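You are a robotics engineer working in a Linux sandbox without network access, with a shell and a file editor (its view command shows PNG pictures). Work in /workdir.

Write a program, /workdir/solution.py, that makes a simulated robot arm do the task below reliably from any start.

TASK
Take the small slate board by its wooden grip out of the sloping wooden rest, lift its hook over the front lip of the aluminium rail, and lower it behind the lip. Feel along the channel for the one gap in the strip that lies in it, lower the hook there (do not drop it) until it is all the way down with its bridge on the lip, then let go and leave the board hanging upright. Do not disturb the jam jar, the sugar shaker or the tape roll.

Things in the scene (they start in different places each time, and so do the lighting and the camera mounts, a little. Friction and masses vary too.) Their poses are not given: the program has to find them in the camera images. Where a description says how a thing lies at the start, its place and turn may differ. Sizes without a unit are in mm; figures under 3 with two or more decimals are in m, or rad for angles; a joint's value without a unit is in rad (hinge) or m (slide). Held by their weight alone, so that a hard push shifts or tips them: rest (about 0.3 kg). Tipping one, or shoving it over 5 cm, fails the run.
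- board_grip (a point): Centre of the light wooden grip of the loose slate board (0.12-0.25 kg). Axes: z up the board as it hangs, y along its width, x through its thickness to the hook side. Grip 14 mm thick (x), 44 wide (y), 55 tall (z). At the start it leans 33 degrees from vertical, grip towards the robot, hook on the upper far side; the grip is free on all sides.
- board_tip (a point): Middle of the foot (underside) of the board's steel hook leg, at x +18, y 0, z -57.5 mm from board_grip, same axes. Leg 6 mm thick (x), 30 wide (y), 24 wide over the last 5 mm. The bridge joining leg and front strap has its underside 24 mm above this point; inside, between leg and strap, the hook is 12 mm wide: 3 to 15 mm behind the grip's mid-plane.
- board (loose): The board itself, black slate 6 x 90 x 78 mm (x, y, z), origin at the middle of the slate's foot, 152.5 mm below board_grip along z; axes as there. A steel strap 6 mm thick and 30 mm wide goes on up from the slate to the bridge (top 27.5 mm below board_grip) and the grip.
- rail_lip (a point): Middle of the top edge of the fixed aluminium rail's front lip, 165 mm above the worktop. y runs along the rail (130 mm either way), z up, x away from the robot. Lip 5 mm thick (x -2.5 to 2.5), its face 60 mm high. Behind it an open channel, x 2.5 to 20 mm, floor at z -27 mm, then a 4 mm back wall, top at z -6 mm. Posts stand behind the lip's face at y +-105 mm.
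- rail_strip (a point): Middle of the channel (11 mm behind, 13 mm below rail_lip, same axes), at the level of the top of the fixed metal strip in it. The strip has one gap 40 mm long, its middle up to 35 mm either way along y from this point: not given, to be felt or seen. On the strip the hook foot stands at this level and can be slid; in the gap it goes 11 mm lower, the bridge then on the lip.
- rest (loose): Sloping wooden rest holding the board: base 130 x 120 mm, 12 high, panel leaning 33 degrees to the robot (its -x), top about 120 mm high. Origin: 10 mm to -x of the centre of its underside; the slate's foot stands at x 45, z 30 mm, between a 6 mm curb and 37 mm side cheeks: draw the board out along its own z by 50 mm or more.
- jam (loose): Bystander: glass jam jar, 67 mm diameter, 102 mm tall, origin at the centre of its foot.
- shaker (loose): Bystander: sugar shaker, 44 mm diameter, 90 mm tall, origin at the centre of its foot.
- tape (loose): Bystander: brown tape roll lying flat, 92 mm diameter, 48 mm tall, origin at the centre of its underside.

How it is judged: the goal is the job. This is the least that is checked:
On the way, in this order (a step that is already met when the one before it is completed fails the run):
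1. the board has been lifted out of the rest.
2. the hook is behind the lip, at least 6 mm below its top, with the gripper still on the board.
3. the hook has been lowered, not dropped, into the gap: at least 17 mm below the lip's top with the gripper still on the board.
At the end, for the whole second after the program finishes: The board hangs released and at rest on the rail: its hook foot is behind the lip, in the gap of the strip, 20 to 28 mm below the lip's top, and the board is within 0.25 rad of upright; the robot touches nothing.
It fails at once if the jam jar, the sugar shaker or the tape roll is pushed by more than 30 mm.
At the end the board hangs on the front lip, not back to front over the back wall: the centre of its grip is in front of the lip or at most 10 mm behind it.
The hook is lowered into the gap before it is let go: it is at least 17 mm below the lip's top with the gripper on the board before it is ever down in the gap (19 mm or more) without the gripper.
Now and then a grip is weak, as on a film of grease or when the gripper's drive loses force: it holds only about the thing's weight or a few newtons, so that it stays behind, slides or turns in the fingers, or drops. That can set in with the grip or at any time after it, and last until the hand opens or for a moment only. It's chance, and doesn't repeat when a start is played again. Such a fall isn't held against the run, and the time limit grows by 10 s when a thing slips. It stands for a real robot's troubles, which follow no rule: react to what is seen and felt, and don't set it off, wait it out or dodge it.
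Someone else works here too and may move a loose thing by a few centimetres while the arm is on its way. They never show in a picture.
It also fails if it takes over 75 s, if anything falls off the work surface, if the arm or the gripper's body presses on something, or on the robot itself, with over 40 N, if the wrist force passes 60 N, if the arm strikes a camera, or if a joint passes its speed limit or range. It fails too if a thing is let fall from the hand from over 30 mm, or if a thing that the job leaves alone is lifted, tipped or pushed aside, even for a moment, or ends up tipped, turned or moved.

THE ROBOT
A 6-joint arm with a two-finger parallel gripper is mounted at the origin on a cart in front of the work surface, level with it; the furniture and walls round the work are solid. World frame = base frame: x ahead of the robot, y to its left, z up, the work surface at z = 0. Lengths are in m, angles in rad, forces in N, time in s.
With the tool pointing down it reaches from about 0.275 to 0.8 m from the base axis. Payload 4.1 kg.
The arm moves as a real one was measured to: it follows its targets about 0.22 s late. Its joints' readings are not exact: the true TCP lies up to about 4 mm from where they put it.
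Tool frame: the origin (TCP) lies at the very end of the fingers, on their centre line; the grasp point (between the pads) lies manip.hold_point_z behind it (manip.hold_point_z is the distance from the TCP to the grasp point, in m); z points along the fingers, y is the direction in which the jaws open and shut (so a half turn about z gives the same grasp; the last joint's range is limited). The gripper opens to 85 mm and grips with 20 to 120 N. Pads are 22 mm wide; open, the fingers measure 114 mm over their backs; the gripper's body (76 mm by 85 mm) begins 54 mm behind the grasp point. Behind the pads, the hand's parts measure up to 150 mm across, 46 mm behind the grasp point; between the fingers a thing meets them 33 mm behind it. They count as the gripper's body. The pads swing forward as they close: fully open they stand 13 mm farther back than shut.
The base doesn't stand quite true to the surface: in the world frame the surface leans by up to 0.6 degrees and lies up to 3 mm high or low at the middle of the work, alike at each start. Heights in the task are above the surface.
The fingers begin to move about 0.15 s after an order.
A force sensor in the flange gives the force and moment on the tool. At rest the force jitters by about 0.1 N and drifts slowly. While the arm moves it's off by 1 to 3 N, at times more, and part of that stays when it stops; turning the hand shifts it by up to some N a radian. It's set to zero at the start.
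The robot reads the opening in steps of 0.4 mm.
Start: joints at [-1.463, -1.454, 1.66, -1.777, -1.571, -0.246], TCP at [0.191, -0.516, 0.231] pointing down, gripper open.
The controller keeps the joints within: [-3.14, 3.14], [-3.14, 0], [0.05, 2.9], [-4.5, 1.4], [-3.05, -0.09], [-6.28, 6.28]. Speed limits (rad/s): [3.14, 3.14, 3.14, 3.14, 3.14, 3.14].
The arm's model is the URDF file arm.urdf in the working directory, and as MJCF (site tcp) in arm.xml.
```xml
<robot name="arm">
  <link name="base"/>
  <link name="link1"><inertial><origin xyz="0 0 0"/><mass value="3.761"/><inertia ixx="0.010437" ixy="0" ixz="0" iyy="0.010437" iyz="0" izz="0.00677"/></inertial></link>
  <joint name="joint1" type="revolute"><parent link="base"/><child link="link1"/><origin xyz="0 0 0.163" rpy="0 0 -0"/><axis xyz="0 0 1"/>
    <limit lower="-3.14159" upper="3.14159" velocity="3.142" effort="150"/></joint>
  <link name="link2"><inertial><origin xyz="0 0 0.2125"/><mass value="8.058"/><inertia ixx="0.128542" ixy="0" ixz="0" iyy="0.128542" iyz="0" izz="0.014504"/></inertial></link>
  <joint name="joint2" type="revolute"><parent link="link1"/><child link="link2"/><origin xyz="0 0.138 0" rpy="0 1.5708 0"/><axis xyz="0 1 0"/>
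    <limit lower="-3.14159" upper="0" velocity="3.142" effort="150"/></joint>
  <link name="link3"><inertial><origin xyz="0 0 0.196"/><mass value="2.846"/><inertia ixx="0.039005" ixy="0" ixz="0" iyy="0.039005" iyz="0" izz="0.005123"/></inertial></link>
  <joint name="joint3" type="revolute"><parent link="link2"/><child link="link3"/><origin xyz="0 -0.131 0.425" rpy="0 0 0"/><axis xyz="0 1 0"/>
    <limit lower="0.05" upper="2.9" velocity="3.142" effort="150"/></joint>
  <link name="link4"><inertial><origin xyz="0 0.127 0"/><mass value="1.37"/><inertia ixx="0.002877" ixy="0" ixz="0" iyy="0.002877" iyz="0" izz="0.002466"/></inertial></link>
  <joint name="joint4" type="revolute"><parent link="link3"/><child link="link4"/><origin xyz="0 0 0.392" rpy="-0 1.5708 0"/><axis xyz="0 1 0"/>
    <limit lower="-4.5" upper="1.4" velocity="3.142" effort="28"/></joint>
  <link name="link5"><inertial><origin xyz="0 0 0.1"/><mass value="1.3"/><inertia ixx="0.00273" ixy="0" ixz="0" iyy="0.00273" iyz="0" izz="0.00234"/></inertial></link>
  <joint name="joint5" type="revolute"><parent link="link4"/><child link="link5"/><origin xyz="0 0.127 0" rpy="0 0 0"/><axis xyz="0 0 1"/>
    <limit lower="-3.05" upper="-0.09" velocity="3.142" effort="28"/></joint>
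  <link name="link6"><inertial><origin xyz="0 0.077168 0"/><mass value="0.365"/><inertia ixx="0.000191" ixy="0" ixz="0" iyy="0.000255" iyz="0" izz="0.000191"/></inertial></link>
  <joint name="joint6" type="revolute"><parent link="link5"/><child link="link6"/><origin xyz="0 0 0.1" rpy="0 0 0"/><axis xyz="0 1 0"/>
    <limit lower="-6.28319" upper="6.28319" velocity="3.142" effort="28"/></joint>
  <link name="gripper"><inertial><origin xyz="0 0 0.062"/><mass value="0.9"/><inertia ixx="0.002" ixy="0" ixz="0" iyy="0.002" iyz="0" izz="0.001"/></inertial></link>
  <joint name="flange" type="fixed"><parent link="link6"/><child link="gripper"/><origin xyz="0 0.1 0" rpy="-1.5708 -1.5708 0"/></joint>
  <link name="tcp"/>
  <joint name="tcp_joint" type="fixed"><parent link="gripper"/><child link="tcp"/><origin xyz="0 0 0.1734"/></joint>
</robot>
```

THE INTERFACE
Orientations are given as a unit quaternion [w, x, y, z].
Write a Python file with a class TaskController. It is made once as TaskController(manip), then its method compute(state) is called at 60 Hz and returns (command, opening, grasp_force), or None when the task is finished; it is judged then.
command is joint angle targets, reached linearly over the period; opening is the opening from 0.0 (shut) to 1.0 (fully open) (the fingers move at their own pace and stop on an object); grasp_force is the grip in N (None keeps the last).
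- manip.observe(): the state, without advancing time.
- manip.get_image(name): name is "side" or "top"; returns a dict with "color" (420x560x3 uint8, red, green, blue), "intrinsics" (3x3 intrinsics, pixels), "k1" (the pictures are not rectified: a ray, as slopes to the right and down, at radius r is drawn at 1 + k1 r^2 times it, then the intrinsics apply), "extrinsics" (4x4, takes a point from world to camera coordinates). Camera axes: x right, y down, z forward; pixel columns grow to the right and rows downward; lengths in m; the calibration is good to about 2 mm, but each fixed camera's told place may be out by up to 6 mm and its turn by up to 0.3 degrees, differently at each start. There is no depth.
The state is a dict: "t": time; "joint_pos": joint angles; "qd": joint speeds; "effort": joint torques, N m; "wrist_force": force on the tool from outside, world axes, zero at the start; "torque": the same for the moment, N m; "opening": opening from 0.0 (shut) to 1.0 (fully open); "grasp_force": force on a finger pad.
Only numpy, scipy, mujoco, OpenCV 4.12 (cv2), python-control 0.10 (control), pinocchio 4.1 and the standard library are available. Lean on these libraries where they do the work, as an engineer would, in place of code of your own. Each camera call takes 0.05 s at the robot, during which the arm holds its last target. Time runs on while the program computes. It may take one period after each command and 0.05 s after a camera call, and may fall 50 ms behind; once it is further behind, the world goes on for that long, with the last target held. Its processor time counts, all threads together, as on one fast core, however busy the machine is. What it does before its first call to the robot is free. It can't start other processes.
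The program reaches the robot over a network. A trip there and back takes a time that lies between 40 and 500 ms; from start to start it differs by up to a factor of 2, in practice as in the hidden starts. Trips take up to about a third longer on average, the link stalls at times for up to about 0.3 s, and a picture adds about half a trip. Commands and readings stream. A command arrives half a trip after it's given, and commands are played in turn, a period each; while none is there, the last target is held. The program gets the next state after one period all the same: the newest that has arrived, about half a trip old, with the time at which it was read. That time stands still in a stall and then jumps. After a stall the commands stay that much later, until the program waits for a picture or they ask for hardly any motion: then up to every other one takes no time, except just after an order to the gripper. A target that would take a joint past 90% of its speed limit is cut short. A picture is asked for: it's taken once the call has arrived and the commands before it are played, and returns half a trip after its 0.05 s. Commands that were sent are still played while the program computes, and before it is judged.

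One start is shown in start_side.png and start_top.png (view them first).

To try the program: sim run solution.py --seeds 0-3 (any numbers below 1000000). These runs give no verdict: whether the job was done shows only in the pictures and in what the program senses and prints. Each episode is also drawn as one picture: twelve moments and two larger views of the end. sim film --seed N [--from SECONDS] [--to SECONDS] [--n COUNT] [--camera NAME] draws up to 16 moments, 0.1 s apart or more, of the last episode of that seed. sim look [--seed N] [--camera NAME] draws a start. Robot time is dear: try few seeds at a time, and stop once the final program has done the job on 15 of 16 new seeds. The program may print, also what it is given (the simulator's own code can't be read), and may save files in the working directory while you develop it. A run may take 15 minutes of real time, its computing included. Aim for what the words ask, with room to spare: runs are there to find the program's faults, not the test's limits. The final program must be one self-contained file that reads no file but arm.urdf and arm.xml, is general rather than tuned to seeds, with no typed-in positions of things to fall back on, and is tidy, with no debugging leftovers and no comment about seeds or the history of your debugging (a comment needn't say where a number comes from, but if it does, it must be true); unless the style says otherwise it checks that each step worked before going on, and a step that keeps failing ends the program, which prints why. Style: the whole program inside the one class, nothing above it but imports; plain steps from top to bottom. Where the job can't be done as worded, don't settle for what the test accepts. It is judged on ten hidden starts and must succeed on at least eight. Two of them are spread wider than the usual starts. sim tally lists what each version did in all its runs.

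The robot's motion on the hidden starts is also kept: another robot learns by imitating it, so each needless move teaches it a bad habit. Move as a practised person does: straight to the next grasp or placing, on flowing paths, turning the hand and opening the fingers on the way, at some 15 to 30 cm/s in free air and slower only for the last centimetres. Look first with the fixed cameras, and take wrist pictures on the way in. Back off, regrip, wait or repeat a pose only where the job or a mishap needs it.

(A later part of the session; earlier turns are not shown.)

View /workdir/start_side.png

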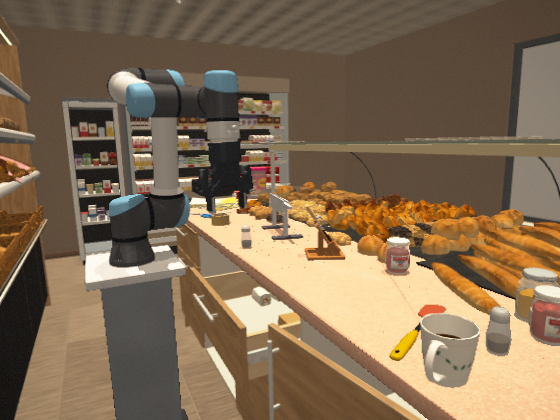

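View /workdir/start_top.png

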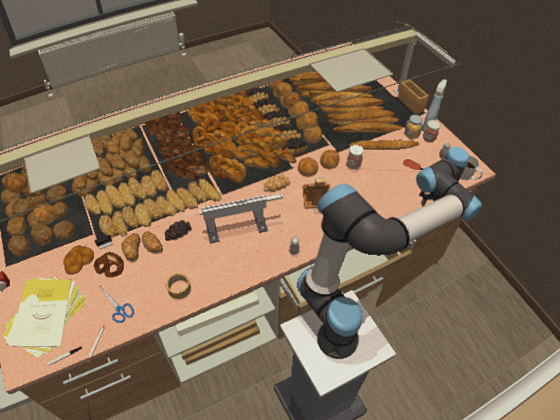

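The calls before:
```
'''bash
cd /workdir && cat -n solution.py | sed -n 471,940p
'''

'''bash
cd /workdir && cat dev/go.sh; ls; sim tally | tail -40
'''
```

```text
   471	
   472	    def follow(self, path, check=None):
   473	        """Run along a path within its speed limits, with gentle accelerations."""
   474	        points = np.array([np.r_[self.hand(row[:6]).translation, 0.12 * row[3:6]] for row in path])
   475	        moving = np.r_[True, np.linalg.norm(np.diff(points, axis=0), axis=1) > 1e-6]
   476	        path, steps = path[moving], np.diff(points[moving], axis=0)
   477	        if len(path) < 3:
   478	            return
   479	        length = np.linalg.norm(steps, axis=1)
   480	        bend = 2 * np.linalg.norm(np.diff(steps / length[:, None], axis=0), axis=1) / (length[1:] + length[:-1])
   481	        acceleration = 0.8
   482	        speed = np.r_[0, np.minimum(path[1:-1, 6], np.sqrt(acceleration / (bend + 1e-6))), 0]
   483	        for i in range(len(length)):
   484	            speed[i + 1] = min(speed[i + 1], np.sqrt(speed[i] ** 2 + 2 * acceleration * length[i]))
   485	        for i in reversed(range(len(length))):
   486	            speed[i] = min(speed[i], np.sqrt(speed[i + 1] ** 2 + 2 * acceleration * length[i]))
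   487	        times = np.r_[0, np.cumsum(2 * length / (speed[1:] + speed[:-1]))]
   488	        ticks = np.arange(-3 * self.DT, times[-1] + 4 * self.DT, self.DT)
   489	        targets = np.transpose([np.interp(ticks, times, joint) for joint in path[:, :6].T])
   490	        for self.target in uniform_filter1d(targets, 7, axis=0, mode="nearest")[1:]:
   491	            yield from self.tick()
   492	            if check:
   493	                check()
   494	
   495	    def glide(self, waypoints, tool=None, check=None):
   496	        yield from self.follow(self.path(waypoints, self.target, tool), check)
   497	
   498	    def press(self, board, axes, speed=0.016):
   499	        """Lower the held board along the axes' z to the level of a pose and a little beyond; True if it meets something."""
   500	        start, direction = self.hand(), -axes.rotation[:, 2]
   501	        length = (board.translation - (start * self.in_hand()).translation) @ direction
   502	        sent, loads, touched_at = 0.0, [], None
   503	        for _ in range(round((2 * length / speed + 4) / self.DT)):
   504	            reached = (self.hand(self.state["joint_pos"]).translation - start.translation) @ direction
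   505	            load = -self.state["wrist_force"] @ direction
   506	            if touched_at is None:
   507	                loads.append(load)
   508	                if load > np.median(loads[-40:]) + 3:
   509	                    sent, touched_at = reached + 0.0002, self.state["t"]
   510	                elif reached > length + 0.004:
   511	                    return False
   512	                else:
   513	                    # The target never gets far ahead of the arm, so a stalled link cannot make it push hard.
   514	                    pace = speed if sent < length - 0.004 else speed / 2
   515	                    sent = max(sent, min(sent + pace * self.DT, reached + 0.005, length + 0.0045))
   516	            elif self.state["t"] > touched_at + 0.2:
   517	                if load > np.median(loads[-40:]) + 2:
   518	                    return True
   519	                touched_at = None
   520	            self.target = self.solve(pin.SE3(start.rotation, start.translation + sent * direction), self.target)
   521	            yield from self.tick()
   522	        return True
   523	
   524	    # ---- Seeing the things
   525	
   526	    def update_rest(self, pictures, *others):
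   527	        """Find the rest anew, for someone may have moved it."""
   528	        self.doubt(rest_x=0.02, rest_y=0.02, rest_yaw=0.1)
   529	        x, y, yaw = self.mean[self.dofs("rest_x", "rest_y", "rest_yaw")]
   530	        around = np.arange(-0.07, 0.071, 0.005)
   531	        self.mean, = self.search(pictures, "rest", 1, rest_x=x + around, rest_y=y + around,
   532	                                 rest_yaw=yaw + np.arange(-0.36, 0.37, 0.12))
   533	        self.track(pictures, ["arm", "rest", *others], (3, 2, 1.5))
   534	
   535	    def update_held(self, pictures):
   536	        """Measure how the board sits in the fingers. Unless it has plainly slid or turned, the grasp counts as well."""
   537	        by_faces = self.width < 0.02
   538	        across, turn = ("held_y", "held_roll") if by_faces else ("held_x", "held_pitch")
   539	        self.track(pictures, ["arm"], (3, 2))
   540	        gripped, cov = self.mean.copy(), self.cov.copy()
   541	        self.doubt(**{across: 0.004, turn: 0.05}, held_z=0.008)
   542	        guesses = self.search(pictures, "held", 2, held_z=np.arange(-0.045, 0.015, 0.003),
   543	                              **{across: np.arange(-0.012, 0.013, 0.003), turn: np.arange(-0.6, 0.61, 0.1)})
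   544	        self.choose([self.mean, *guesses], pictures, "held")
   545	        slip = np.abs(self.mean - gripped)[self.dofs(across, "held_z", turn)]
   546	        if self.match(pictures, "held") < 0.2 or by_faces and np.all(slip < (0.005, 0.003, 0.05)):
   547	            self.mean, self.cov = gripped, cov
   548	            self.doubt(**{across: 0.001, turn: 0.005})
   549	        self.track(pictures, ["rail", "held"], (2, 1.5))
   550	
   551	    def see_hanging(self, pictures):
   552	        self.show("hanging")
   553	        self.reset(hanging_x=0.0015, hanging_y=0.02, hanging_z=0.01, hanging_roll=0.05, hanging_pitch=0.03)
   554	        self.mean[self.dofs("hanging_pitch")] = -0.04
   555	        guesses = self.search(pictures, "hanging", 3, hanging_y=np.arange(-0.09, 0.09, 0.003),
   556	                              hanging_z=np.arange(0, 0.026, 0.003), hanging_roll=np.arange(-0.2, 0.21, 0.1))
   557	        self.choose(guesses, pictures, "hanging")
   558	        self.track(pictures, ["hanging"], (1.5, 1.5))
   559	        return self.match(pictures, "hanging") > 0.2 and self.colours(pictures, "hanging")[0] > 0.5
   560	
   561	    def see_resting(self, pictures):
   562	        self.show("resting")
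   563	        self.reset(resting_y=0.002, resting_z=0.004, resting_roll=0.02)
   564	        self.track(pictures, ["resting"], (3, 2, 1.5))
   565	        return self.match(pictures, "resting") > 0.08 and self.colours(pictures, "resting")[1] > 0.4
   566	
   567	    def see_lying(self, pictures):
   568	        """Try the board, hook up and hook down, where it was last and at the darkest spots of the worktop."""
   569	        top = pictures[1]
   570	        camera = self.stage(top)
   571	        spots = np.mgrid[0.3:0.7:0.01, -0.55:0.55:0.01, 0.008:0.009].reshape(3, -1).T
   572	        spots = spots[np.isin(self.owner[self.cast(camera.translation, spots)], ["nothing", "strip"])]
   573	        brightness = self.sample(cv2.blur(top["rgb"].max(2), (11, 11)), self.project(top, camera, spots))
   574	        self.show("lying")
   575	        self.reset(spot_x=0.02, spot_y=0.02, spot_yaw=0.1, lying_x=0.002, lying_pitch=0.04, lying_yaw=0.03)
   576	        candidates = [self.last_slate]
   577	        for _ in range(3):
   578	            candidates.append(spots[brightness.argmin()])
   579	            brightness[np.linalg.norm(spots - candidates[-1], axis=1) < 0.07] = np.inf
   580	        trials, around = [], np.arange(-0.03, 0.031, 0.004)
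   581	        for spot in candidates:
   582	            for face, rise, tilt in ((-1, 0.0042, 0.032), (1, 0.0103, 0.187)):
   583	                lying = self.frame((0, 0, rise), (0, face * (np.pi / 2 - tilt), 0)) * self.frame(-self.SLATE)
   584	                self.mount("lying", lying)
   585	                self.mean[self.dofs("lying_x", "lying_pitch", "lying_yaw")] = 0
   586	                guesses = self.search(pictures, "lying", 4, spot_x=spot[0] + around, spot_y=spot[1] + around,
   587	                                      spot_yaw=np.arange(-np.pi, np.pi, 0.13))
   588	                trials.append((self.choose(guesses, pictures, "lying"), self.mean.copy(), lying))
   589	        score, self.mean, lying = max(trials, key=lambda trial: trial[0])
   590	        self.mount("lying", lying)
   591	        self.track(pictures, ["lying"], (1.5, 1.5))
   592	        return min(score, self.likeness(pictures, "lying")) > 0.9
   593	
   594	    def see_bystanders(self, pictures):
   595	        for thing in self.BYSTANDERS:
   596	            x, y = f"{thing}_x", f"{thing}_y"
   597	            self.reset(**{x: 0.01, y: 0.01})
   598	            guesses = self.search(pictures, thing, 8, **{x: np.arange(0.33, 0.68, 0.004), y: np.arange(-0.6, 0.65, 0.008)})
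   599	            rail = self.pose("rail")
   600	            off_rail = [guess for guess in guesses
   601	                        if np.any(np.abs(rail.actInv(np.r_[guess[self.dofs(x, y)], 0])[:2]) > (0.05, 0.15))]
   602	            self.choose(off_rail or guesses, pictures, thing)
   603	
   604	    def colours(self, pictures, place):
   605	        """The shares of the slate, the steel and the grip that have their colours in the pictures."""
   606	        geom, local = self.samples[place][:, 0].astype(int), self.samples[place][:, 5:]
   607	        parts, rgb = [], []
   608	        for picture in pictures:
   609	            camera = self.stage(picture)
   610	            points = self.data.geom_xpos[geom] + 0.6 * local @ self.pose(place).rotation.T
   611	            hits = self.cast(camera.translation, points)
   612	            visible = self.owner[hits] == place
   613	            parts.append(hits[visible] - geom[0])
   614	            rgb.append(self.sample(picture["rgb"], self.project(picture, camera, points))[visible])
   615	        parts, rgb = np.concatenate(parts), np.vstack(rgb)
   616	        value = rgb.max(1)
   617	        grey = rgb.min(1) > 0.7 * value
   618	        tests = ((parts == 0, value < 90), ((parts > 0) & (parts < 4), grey & (value > 70)), (parts == 4, ~grey & (value > 140)))
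   619	        return np.array([np.sum(part & right) / max(np.sum(part), 20) for part, right in tests])
   620	
   621	    # ---- The scene model
   622	
   623	    def build_scene(self):
   624	        spec = mujoco.MjSpec.from_file("arm.xml")
   625	        spec.compiler.boundmass = spec.compiler.boundinertia = 1e-3
   626	        spread = {f"joint{i}": 0.002 for i in range(1, 7)}
   627	        axes = dict(x=0, y=1, z=2, roll=0, pitch=1, yaw=2)
   628	        owners = {}
   629	
   630	        def shape(parent, thing, **geometry):
   631	            # One body per shape, as mj_multiRay culls by body. Kind 1 is an obstacle, kind 2 the arm's trunk.
   632	            trunk, forearm = parent.name in ("link1", "link2"), parent.name == "link3"
   633	            moving = not trunk and thing in ("arm", "housing", "finger", "held")
   634	            kind = 2 if trunk else 0 if moving or thing in self.PLACES else 1
   635	            name = f"shape{len(owners)}"
   636	            owners[name] = thing
   637	            parent.add_body().add_geom(name=name, contype=kind, conaffinity=(1 if forearm else 3) * moving,
   638	                                       margin=(0.002 if thing == "finger" else 0.005) * moving, **geometry)
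   639	
   640	        def body(parent, name, boxes=(), thing=None, at=(0, 0, 0), lean=0.0, **joints):
   641	            new = parent.add_body(name=name, pos=np.array(at) / 1e3, quat=[np.cos(lean / 2), 0, -np.sin(lean / 2), 0])
   642	            for joint, sigma in joints.items():
   643	                kind = mujoco.mjtJoint.mjJNT_SLIDE if len(joint) == 1 else mujoco.mjtJoint.mjJNT_HINGE
   644	                new.add_joint(name=f"{name}_{joint}", type=kind, axis=np.eye(3)[axes[joint]])
   645	                spread[f"{name}_{joint}"] = sigma
   646	            for box in boxes:
   647	                low, high = np.reshape(box, (3, 2)).T / 1e3
   648	                shape(new, thing or name, type=mujoco.mjtGeom.mjGEOM_BOX, pos=(low + high) / 2, size=(high - low) / 2)
   649	            return new
   650	
   651	        world, gripper = spec.worldbody, spec.body("gripper")
   652	        for camera in ("side", "top"):
   653	            body(world, camera, x=0.003, y=0.003, z=0.003, roll=0.0025, pitch=0.0025, yaw=0.0025)
   654	            world.add_body().add_joint(name=f"{camera}_delay")
   655	            spread[f"{camera}_delay"] = 0.03
   656	        body(world, "keep_out", self.KEEP_OUT)
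   657	        table = body(world, "table", at=(500, 0, 0), z=0.0015, roll=0.004, pitch=0.004)
   658	        worktop = body(table, "worktop", at=(-500, 0, 0))
   659	        strip = body(body(worktop, "rail", self.RAIL, x=0.03, y=0.03, yaw=0.1), "strip", self.STRIP, y=0.02)
   660	        rest = body(worktop, "rest", self.REST, x=0.03, y=0.03, yaw=0.1)
   661	        cradle = body(rest, "cradle", self.CRADLE, "rest", at=(45, 0, 30), lean=self.LEAN)
   662	        body(cradle, "resting", self.BOARD, at=(0, 0, 152.5), y=0.001, z=0.0003, roll=0.002)
   663	        body(gripper, "held", self.BOARD, x=1, y=1, z=1, roll=1, pitch=1)
   664	        body(strip, "hanging", self.BOARD, at=(-8, 0, 198.5), x=1, y=1, z=1, roll=1, pitch=1)
   665	        body(body(worktop, "spot", x=1, y=1, yaw=1), "lying", self.BOARD, x=1, pitch=1, yaw=1)
   666	        for thing, parts in self.BYSTANDERS.items():
   667	            bystander = body(worktop, thing, x=1, y=1)
   668	            for radius, low, high in np.array(parts) / 1e3:
   669	                shape(bystander, thing, type=mujoco.mjtGeom.mjGEOM_CYLINDER, fromto=[0, 0, low, 0, 0, high], size=[radius, 0, 0])
   670	        body(gripper, "palm", self.PALM, "housing")
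   671	        body(gripper, "left", self.FINGER, "finger")
   672	        body(gripper, "right", self.FINGER, "finger")
   673	        for thing, kind, parts in (("arm", mujoco.mjtGeom.mjGEOM_CYLINDER, self.TUBES),
   674	                                   ("housing", mujoco.mjtGeom.mjGEOM_CAPSULE, self.HOUSINGS)):
   675	            for link, ends, radius in parts:
   676	                shape(spec.body(link), thing, type=kind, fromto=np.array(ends) / 1e3, size=[radius / 1e3, 0, 0])
   677	
   678	        self.model = model = spec.compile()
   679	        self.data = mujoco.MjData(model)
   680	        self.mean = np.zeros(model.nq)
   681	        self.cov = np.diag([spread[model.joint(j).name] ** 2 for j in range(model.nq)])
   682	        self.owner = np.array([owners[model.geom(g).name] for g in range(model.ngeom)] + ["nothing"])
   683	        self.samples = {thing: self.edge_samples(thing) for thing in set(owners.values()) - {"housing", "finger", "keep_out"}}
   684	
   685	    def edge_samples(self, thing):
   686	        """Points on a thing's edges, in their shapes' frames: shape, side offset for a round flank, tangent, point."""
   687	        rows = []
   688	        for geom in np.flatnonzero(self.owner == thing):
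   689	            size = self.model.geom_size[geom]
   690	            if self.model.geom_type[geom] == mujoco.mjtGeom.mjGEOM_BOX:
   691	                for axis, tangent in enumerate(np.eye(3)):
< truncated lines 222-223 >
...     rows += [[geom, 0, *tangent, *np.roll([along, a, b], axis) * size]
   694	                             for along in (2 * np.arange(count) + 1) / count - 1 for a in (-1, 1) for b in (-1, 1)]
   695	                continue
   696	            rows += [[geom, side * size[0], 0, 0, 1, 0, 0, along]
   697	                     for along in np.arange(0.002 - size[1], size[1], 0.005) for side in (-1, 1)]
   698	            if thing != "arm":
   699	                rows += [[geom, 0, -np.sin(angle), np.cos(angle), 0, size[0] * np.cos(angle), size[0] * np.sin(angle), end]
   700	                         for angle in np.arange(0, 2 * np.pi, 0.005 / size[0]) for end in (-size[1], size[1])]
   701	        return np.array(rows)
   702	
   703	    def dofs(self, *names):
   704	        return [self.model.joint(name).id for name in names]
   705	
   706	    def doubt(self, **sigmas):
   707	        dofs = self.dofs(*sigmas)
   708	        self.cov[dofs, dofs] += np.square(list(sigmas.values()))
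   709	
   710	    def reset(self, **sigmas):
   711	        dofs = self.dofs(*sigmas)
   712	        self.mean[dofs] = self.cov[dofs, :] = self.cov[:, dofs] = 0
   713	        self.doubt(**sigmas)
   714	
   715	    def mount(self, name, pose):
   716	        body = self.model.body(name)
   717	        body.pos[:] = pose.translation
   718	        mujoco.mju_mat2Quat(body.quat, pose.rotation.ravel())
   719	
   720	    def attach(self, in_hand):
   721	        """Put the model's held board in the hand, centred between the jaws."""
   722	        self.mount("held", self.frame((0, -in_hand.translation[1], self.TCP)) * in_hand)
   723	        self.reset(held_x=5e-4, held_y=5e-4, held_z=5e-4, held_roll=1e-3, held_pitch=1e-3)
   724	
   725	    def show(self, place):
   726	        """The model has a board in each place; only the one shown is seen by the cameras."""
   727	        hidden = ["keep_out", *(other for other in self.PLACES if other != place)]
   728	        self.model.geom_group[:] = np.isin(self.owner[:-1], hidden)
   729	
   730	    def set_fingers(self, opening):
   731	        for finger, side in (("left", 1), ("right", -1)):
   732	            self.model.body(finger).pos[:] = 0, side * (self.STROKE / 2 * opening + 0.007), self.TCP - 0.013 * opening ** 2
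   733	
   734	    def pose_scene(self, joints):
   735	        self.data.qpos[:] = self.mean
   736	        self.data.qpos[:6] += joints
   737	        mujoco.mj_kinematics(self.model, self.data)
   738	        mujoco.mj_comPos(self.model, self.data)
   739	
   740	    # ---- Fitting the model to pictures
   741	
   742	    def look(self, *cameras):
   743	        """Pictures, each with the arm's joints at its moment, which is a little before the reading that follows it."""
   744	        pictures = []
   745	        for camera in cameras:
   746	            before, picture = self.state, dict(self.manip.get_image(camera), camera=camera)
   747	            self.state = after = self.manip.observe()
   748	            motion = CubicHermiteSpline([min(before["t"] - after["t"], -0.1), 0],
   749	                                        [before["joint_pos"], after["joint_pos"]], [before["qd"], after["qd"]])
   750	            picture.update(joints=motion(-0.085), speeds=motion(-0.085, 1), opening=after["opening"],
   751	                           rgb=picture["color"].astype(np.float32))
   752	            picture["directions"] = self.edge_directions(picture["rgb"])
   753	            self.reset(**{f"{camera}_delay": 0.03})
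   754	            pictures.append(picture)
   755	        return pictures
   756	
   757	    @staticmethod
   758	    def edge_directions(rgb):
   759	        """Per pixel, the cosine and sine of twice the gradient's angle, fading out where there is no edge."""
   760	        gx, gy = (cv2.Sobel(rgb, cv2.CV_32F, *order, scale=0.25) for order in ((1, 0), (0, 1)))
   761	        xx, yy, xy = (cv2.transform(product, np.ones((1, 3))) for product in (gx * gx, gy * gy, gx * gy))
   762	        strength = xx + yy + 30 ** 2
   763	        return cv2.GaussianBlur(cv2.merge([(xx - yy) / strength, 2 * xy / strength]), (0, 0), 0.7)
   764	
   765	    def stage(self, picture):
   766	        """Pose the model as it was when the picture was taken; returns the camera's pose."""
   767	        self.set_fingers(picture["opening"])
   768	        self.mount(picture["camera"], pin.SE3(np.linalg.inv(picture["extrinsics"])))
   769	        self.pose_scene(picture["joints"] + self.mean[self.dofs(picture["camera"] + "_delay")] * picture["speeds"])
   770	        return self.pose(picture["camera"])
   771	
   772	    @staticmethod
   773	    def pixels(picture, x, y, z):
   774	        (fx, _, cx), (_, fy, cy) = picture["intrinsics"][:2].tolist()
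   775	        x, y = x / z, y / z
   776	        scale = 1 + float(picture["k1"]) * (x * x + y * y)
   777	        return np.float32(fx * scale * x + cx), np.float32(fy * scale * y + cy)
   778	
   779	    def project(self, picture, camera, points):
   780	        return np.stack(self.pixels(picture, *((points - camera.translation) @ camera.rotation).T), axis=1)
   781	
   782	    @staticmethod
   783	    def sample(image, pixels):
   784	        return cv2.remap(image, pixels[None], None, cv2.INTER_LINEAR, borderMode=cv2.BORDER_REPLICATE)[0]
   785	
   786	    def cast(self, eye, points):
   787	        """The shape that the ray through each point meets first, or -1."""
   788	        hits, distances = np.zeros(len(points), np.int32), np.zeros(len(points))
   789	        shown = np.array([1, 0, 0, 0, 0, 0], np.uint8)
   790	        mujoco.mj_multiRay(self.model, self.data, eye, (points - eye).ravel(), shown, True, -1, hits, distances, None,
   791	                           len(points), 10.0)
   792	        return hits
   793	
   794	    def outline(self, eye, thing):
   795	        """The visible points of a thing's silhouette, their outward normals and the bodies that carry them."""
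   796	        rows = self.samples[thing]
   797	        geom, flank, tangent, local = rows[:, 0].astype(int), rows[:, 1:2], rows[:, 2:5], rows[:, 5:]
   798	        frames = self.data.geom_xmat[geom].reshape(-1, 3, 3)
   799	        offset = np.einsum("nij,nj->ni", frames, local)
   800	        points = self.data.geom_xpos[geom] + offset
   801	        normal = np.cross(points - eye, np.einsum("nij,nj->ni", frames, tangent))
   802	        normal /= np.linalg.norm(normal, axis=1, keepdims=True)
   803	        normal *= np.sign(np.where(flank, flank, (offset * normal).sum(1, keepdims=True)))
   804	        points += np.abs(flank) * normal
   805	        keep = np.flatnonzero((np.einsum("nji,nj->ni", frames, normal) * np.sign(local)).min(1) > -1e-6)
   806	        keep = keep[self.cast(eye, points[keep] - 0.0005 * normal[keep]) == geom[keep]]
   807	        backdrop = ["nothing", "rail", "strip"] if thing in ("held", "hanging", *self.BYSTANDERS) else ["nothing"]
   808	        for margin in (0.001, 0.005):
   809	            keep = keep[np.isin(self.owner[self.cast(eye, points[keep] + margin * normal[keep])], backdrop)]
   810	        return points[keep], normal[keep], self.model.body_weldid[self.model.geom_bodyid[geom[keep]]]
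   811	
   812	    def agreement(self, picture, thing, slides=(), shifts=np.zeros((1, 0)), most=1000):
   813	        """For each shift along the slides, the sum of how well outline points lie on edges; and their number."""
   814	        camera = self.stage(picture)
   815	        points, normal, _ = self.outline(camera.translation, thing)
   816	        if not len(points):
   817	            return 0.0, 0
   818	        points, normal = points[::len(points) // most + 1], normal[::len(points) // most + 1]
   819	        across = self.project(picture, camera, points + 0.005 * normal) - self.project(picture, camera, points)
   820	        doubled = 2 * np.arctan2(across[:, 1], across[:, 0])
   821	        shifts = np.float32(shifts @ self.data.xaxis[list(slides)] @ camera.rotation)
   822	        local = np.float32((points - camera.translation) @ camera.rotation)
   823	        seen = cv2.remap(picture["directions"], *self.pixels(picture, *(shifts.T[:, :, None] + local.T[:, None])), cv2.INTER_LINEAR)
   824	        return seen.reshape(len(shifts), -1) @ np.float32([np.cos(doubled), np.sin(doubled)]).T.ravel(), len(points)
   825	
   826	    def match(self, pictures, thing):
   827	        """How well a thing's outline fits the pictures: about 0 by chance, 0.5 or so when it is there."""
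   828	        sums, counts = zip(*(self.agreement(picture, thing) for picture in pictures))
   829	        return np.sum(sum(sums)) / max(sum(counts), 35 * len(pictures))
   830	
   831	    def likeness(self, pictures, thing):
   832	        """The match, and for the board its colours too, as shadows and the rail have outlines like its own."""
   833	        slate, steel, grip = self.colours(pictures, thing) if thing in self.PLACES else (0, 0, 0)
   834	        return self.match(pictures, thing) + slate * (1 + 2 * steel + grip) / 4
   835	
   836	    def search(self, pictures, thing, count, **grids):
   837	        """The few best distinct states on a grid over some slides and at most one hinge."""
   838	        slides = {self.dofs(name)[0]: values for name, values in grids.items() if name[-2] == "_"}
   839	        turns = [(self.dofs(name), value) for name, values in grids.items() if name[-2] != "_" for value in values]
   840	        places = np.stack(np.meshgrid(*slides.values()), axis=-1).reshape(-1, len(slides))
   841	        slides, middle, turns = list(slides), places.mean(0), turns or [([], 0.0)]
   842	        mean, groups = self.mean.copy(), self.model.geom_group.copy()
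   843	        self.mean[slides] = middle
   844	        self.model.geom_group[:] = ~np.isin(self.owner[:-1], ["rail", "strip"] if thing in ("rail", "strip") else thing)
   845	        scores = np.zeros((len(turns), len(places)))
   846	        for score, (hinge, angle) in zip(scores, turns):
   847	            self.mean[hinge] = angle
   848	            sums, counts = zip(*(self.agreement(picture, thing, slides, places - middle, 80) for picture in pictures))
   849	            score += sum(sums) / max(sum(counts), 1)
   850	        self.mean, self.model.geom_group[:] = mean, groups
   851	        guesses, apart = [], 2.8 * min(values[1] - values[0] for values in grids.values())
   852	        for _ in range(count):
   853	            turn, place = np.unravel_index(scores.argmax(), scores.shape)
   854	            guesses.append(mean.copy())
   855	            guesses[-1][slides], guesses[-1][turns[turn][0]] = places[place], turns[turn][1]
   856	            scores[max(0, turn - 2):turn + 3, np.linalg.norm(places - places[place], axis=1) < apart] = -np.inf
   857	        return guesses
   858	
   859	    def choose(self, guesses, pictures, thing):
   860	        """Refine each guess and keep the one that fits best; returns its likeness."""
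   861	        cov, trials = self.cov, []
   862	        for self.mean in guesses:
   863	            self.track(pictures, [thing], (3, 2))
   864	            trials.append((self.likeness(pictures, thing), self.mean))
   865	            self.cov = cov
   866	        score, self.mean = max(trials, key=lambda trial: trial[0])
   867	        return score
   868	
   869	    def nearest_edges(self, picture, camera, points, step, reach):
   870	        """How many steps along its normal each point lies from an edge within reach, and how clear that edge is."""
   871	        start = self.project(picture, camera, points)
   872	        across = self.project(picture, camera, points + step) - start
   873	        shifts = np.arange(-reach - 0.75, reach + 0.8, 0.25, dtype=np.float32)
   874	        profile = cv2.remap(picture["rgb"], start[:, None] + shifts[:, None] * across[:, None], None, cv2.INTER_LINEAR)
   875	        contrast = np.linalg.norm(profile[:, 6:] - profile[:, :-6], axis=2) + 0.1
   876	        shifts = shifts[3:-3]
   877	        peak = shifts[(contrast * np.exp(-0.5 * (shifts / reach) ** 2)).argmax(1)]
   878	        near = contrast ** 3 * np.exp(-0.5 * ((shifts - peak[:, None]) / 0.8) ** 2)
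   879	        near /= near.sum(1, keepdims=True)
   880	        return near @ shifts, np.minimum((near * contrast).sum(1) / 40, 1)
   881	
   882	    def sensitivity(self, body, points, gain):
   883	        """How far points on a body move along the gain vectors per unit of each unknown."""
   884	        linear, angular = np.zeros((2, 3, self.model.nv))
   885	        mujoco.mj_jacBody(self.model, self.data, linear, angular, body)
   886	        return gain @ linear + np.cross(points - self.data.xpos[body], gain) @ angular
   887	
   888	    def track(self, pictures, things, reaches):
   889	        """A robust, iterated Kalman update that draws the things' outlines onto edges within reach (in pixels)."""
   890	        prior, prior_information = self.mean.copy(), np.linalg.inv(self.cov)
   891	        for reach in reaches:
   892	            rows = [np.zeros((0, self.model.nv + 2))]
   893	            for picture in pictures:
   894	                camera = self.stage(picture)
   895	                for thing in things:
   896	                    points, normal, bodies = self.outline(camera.translation, thing)
   897	                    if len(points) < 8:
   898	                        continue
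   899	                    pixel = np.linalg.norm(points - camera.translation, axis=1, keepdims=True) / picture["intrinsics"][0, 0]
   900	                    miss, clarity = self.nearest_edges(picture, camera, points, normal * pixel, reach)
   901	                    miss += 0 if thing == "arm" else self.INSET[picture["camera"]]
   902	                    gain = normal / pixel
   903	                    jacobian = -self.sensitivity(self.model.body(picture["camera"]).id, points, gain)
   904	                    for body in np.unique(bodies):
   905	                        jacobian[bodies == body] += self.sensitivity(body, points[bodies == body], gain[bodies == body])
   906	                    jacobian[:, self.dofs(picture["camera"] + "_delay")[0]] = jacobian[:, :6] @ picture["speeds"]
   907	                    rows.append(np.c_[miss, clarity, jacobian])
   908	            rows = np.vstack(rows)
   909	            miss, clarity, jacobian = rows[:, 0], rows[:, 1], rows[:, 2:]
   910	            step = np.zeros(len(prior))
   911	            for scale in np.geomspace(reach, max(0.7, reach / 4), 4):
   912	                weighted = jacobian.T * (clarity / 1.5 / (1 + ((miss - jacobian @ step) / scale) ** 2)) ** 2
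   913	                information = prior_information + weighted @ jacobian
   914	                step = np.linalg.solve(information, weighted @ miss + prior_information @ (prior - self.mean))
   915	            self.mean = self.mean + step
   916	        self.cov = np.linalg.inv(information)
   917	        self.pose_scene(self.target)
```

```text
#!/bin/bash
# usage: go.sh seeds [extra.py ...]
cd /workdir; s=$1; shift
cat solution.py dev/hook.py "$@" > dev/trial.py
sim run dev/trial.py --seeds $s | sed -e 's/(forces smoothed.*limit)//' | grep -v -e 'printed:' -e drawn | tee -a dev/all.log
arm.urdf
arm.xml
dev
pics
solution.py
start_side.png
start_top.png
version 1, dev/cap.py: 4 runs, on seeds 0-3; peak wrist force 0 N, highest fall 0 mm, largest shift of a thing to be left alone 1 mm
version 2, dev/cap.py: 12 runs, on seeds 4-15; peak wrist force 0 N, highest fall 0 mm, largest shift of a thing to be left alone 1 mm
version 3, dev/proto.py: 2 runs, on seeds 0-1; peak wrist force 40 N, highest fall 0 mm, largest shift of a thing to be left alone 3 mm
version 4, dev/t_touch.py: 4 runs, on seeds 2-5; peak wrist force 26 N, highest fall 18 mm, largest shift of a thing to be left alone 1 mm
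version 5, dev/t_drop.py: 12 runs, on seeds 16-27; peak wrist force 45 N, highest fall 426 mm, largest shift of a thing to be left alone 5 mm
version 6, dev/trial.py: 8 runs, on seeds 28-35; peak wrist force 32 N, highest fall 0 mm, largest shift of a thing to be left alone 1 mm
version 7, dev/trial.py: 4 runs, on seeds 36-39; peak wrist force 13 N, highest fall 197 mm, largest shift of a thing to be left alone 1 mm
version 8, dev/trial.py: 6 runs, on seeds 28-33; peak wrist force 24 N, highest fall 163 mm, largest shift of a thing to be left alone 1 mm
version 9, dev/trial.py: 3 runs, on seeds 36,38-39; peak wrist force 4 N, highest fall 1 mm, largest shift of a thing to be left alone 0 mm
version 10, dev/trial.py: 3 runs, on seeds 36,38-39; peak wrist force 14 N, highest fall 0 mm, largest shift of a thing to be left alone 4 mm
The program as it stands hasn't run.
```

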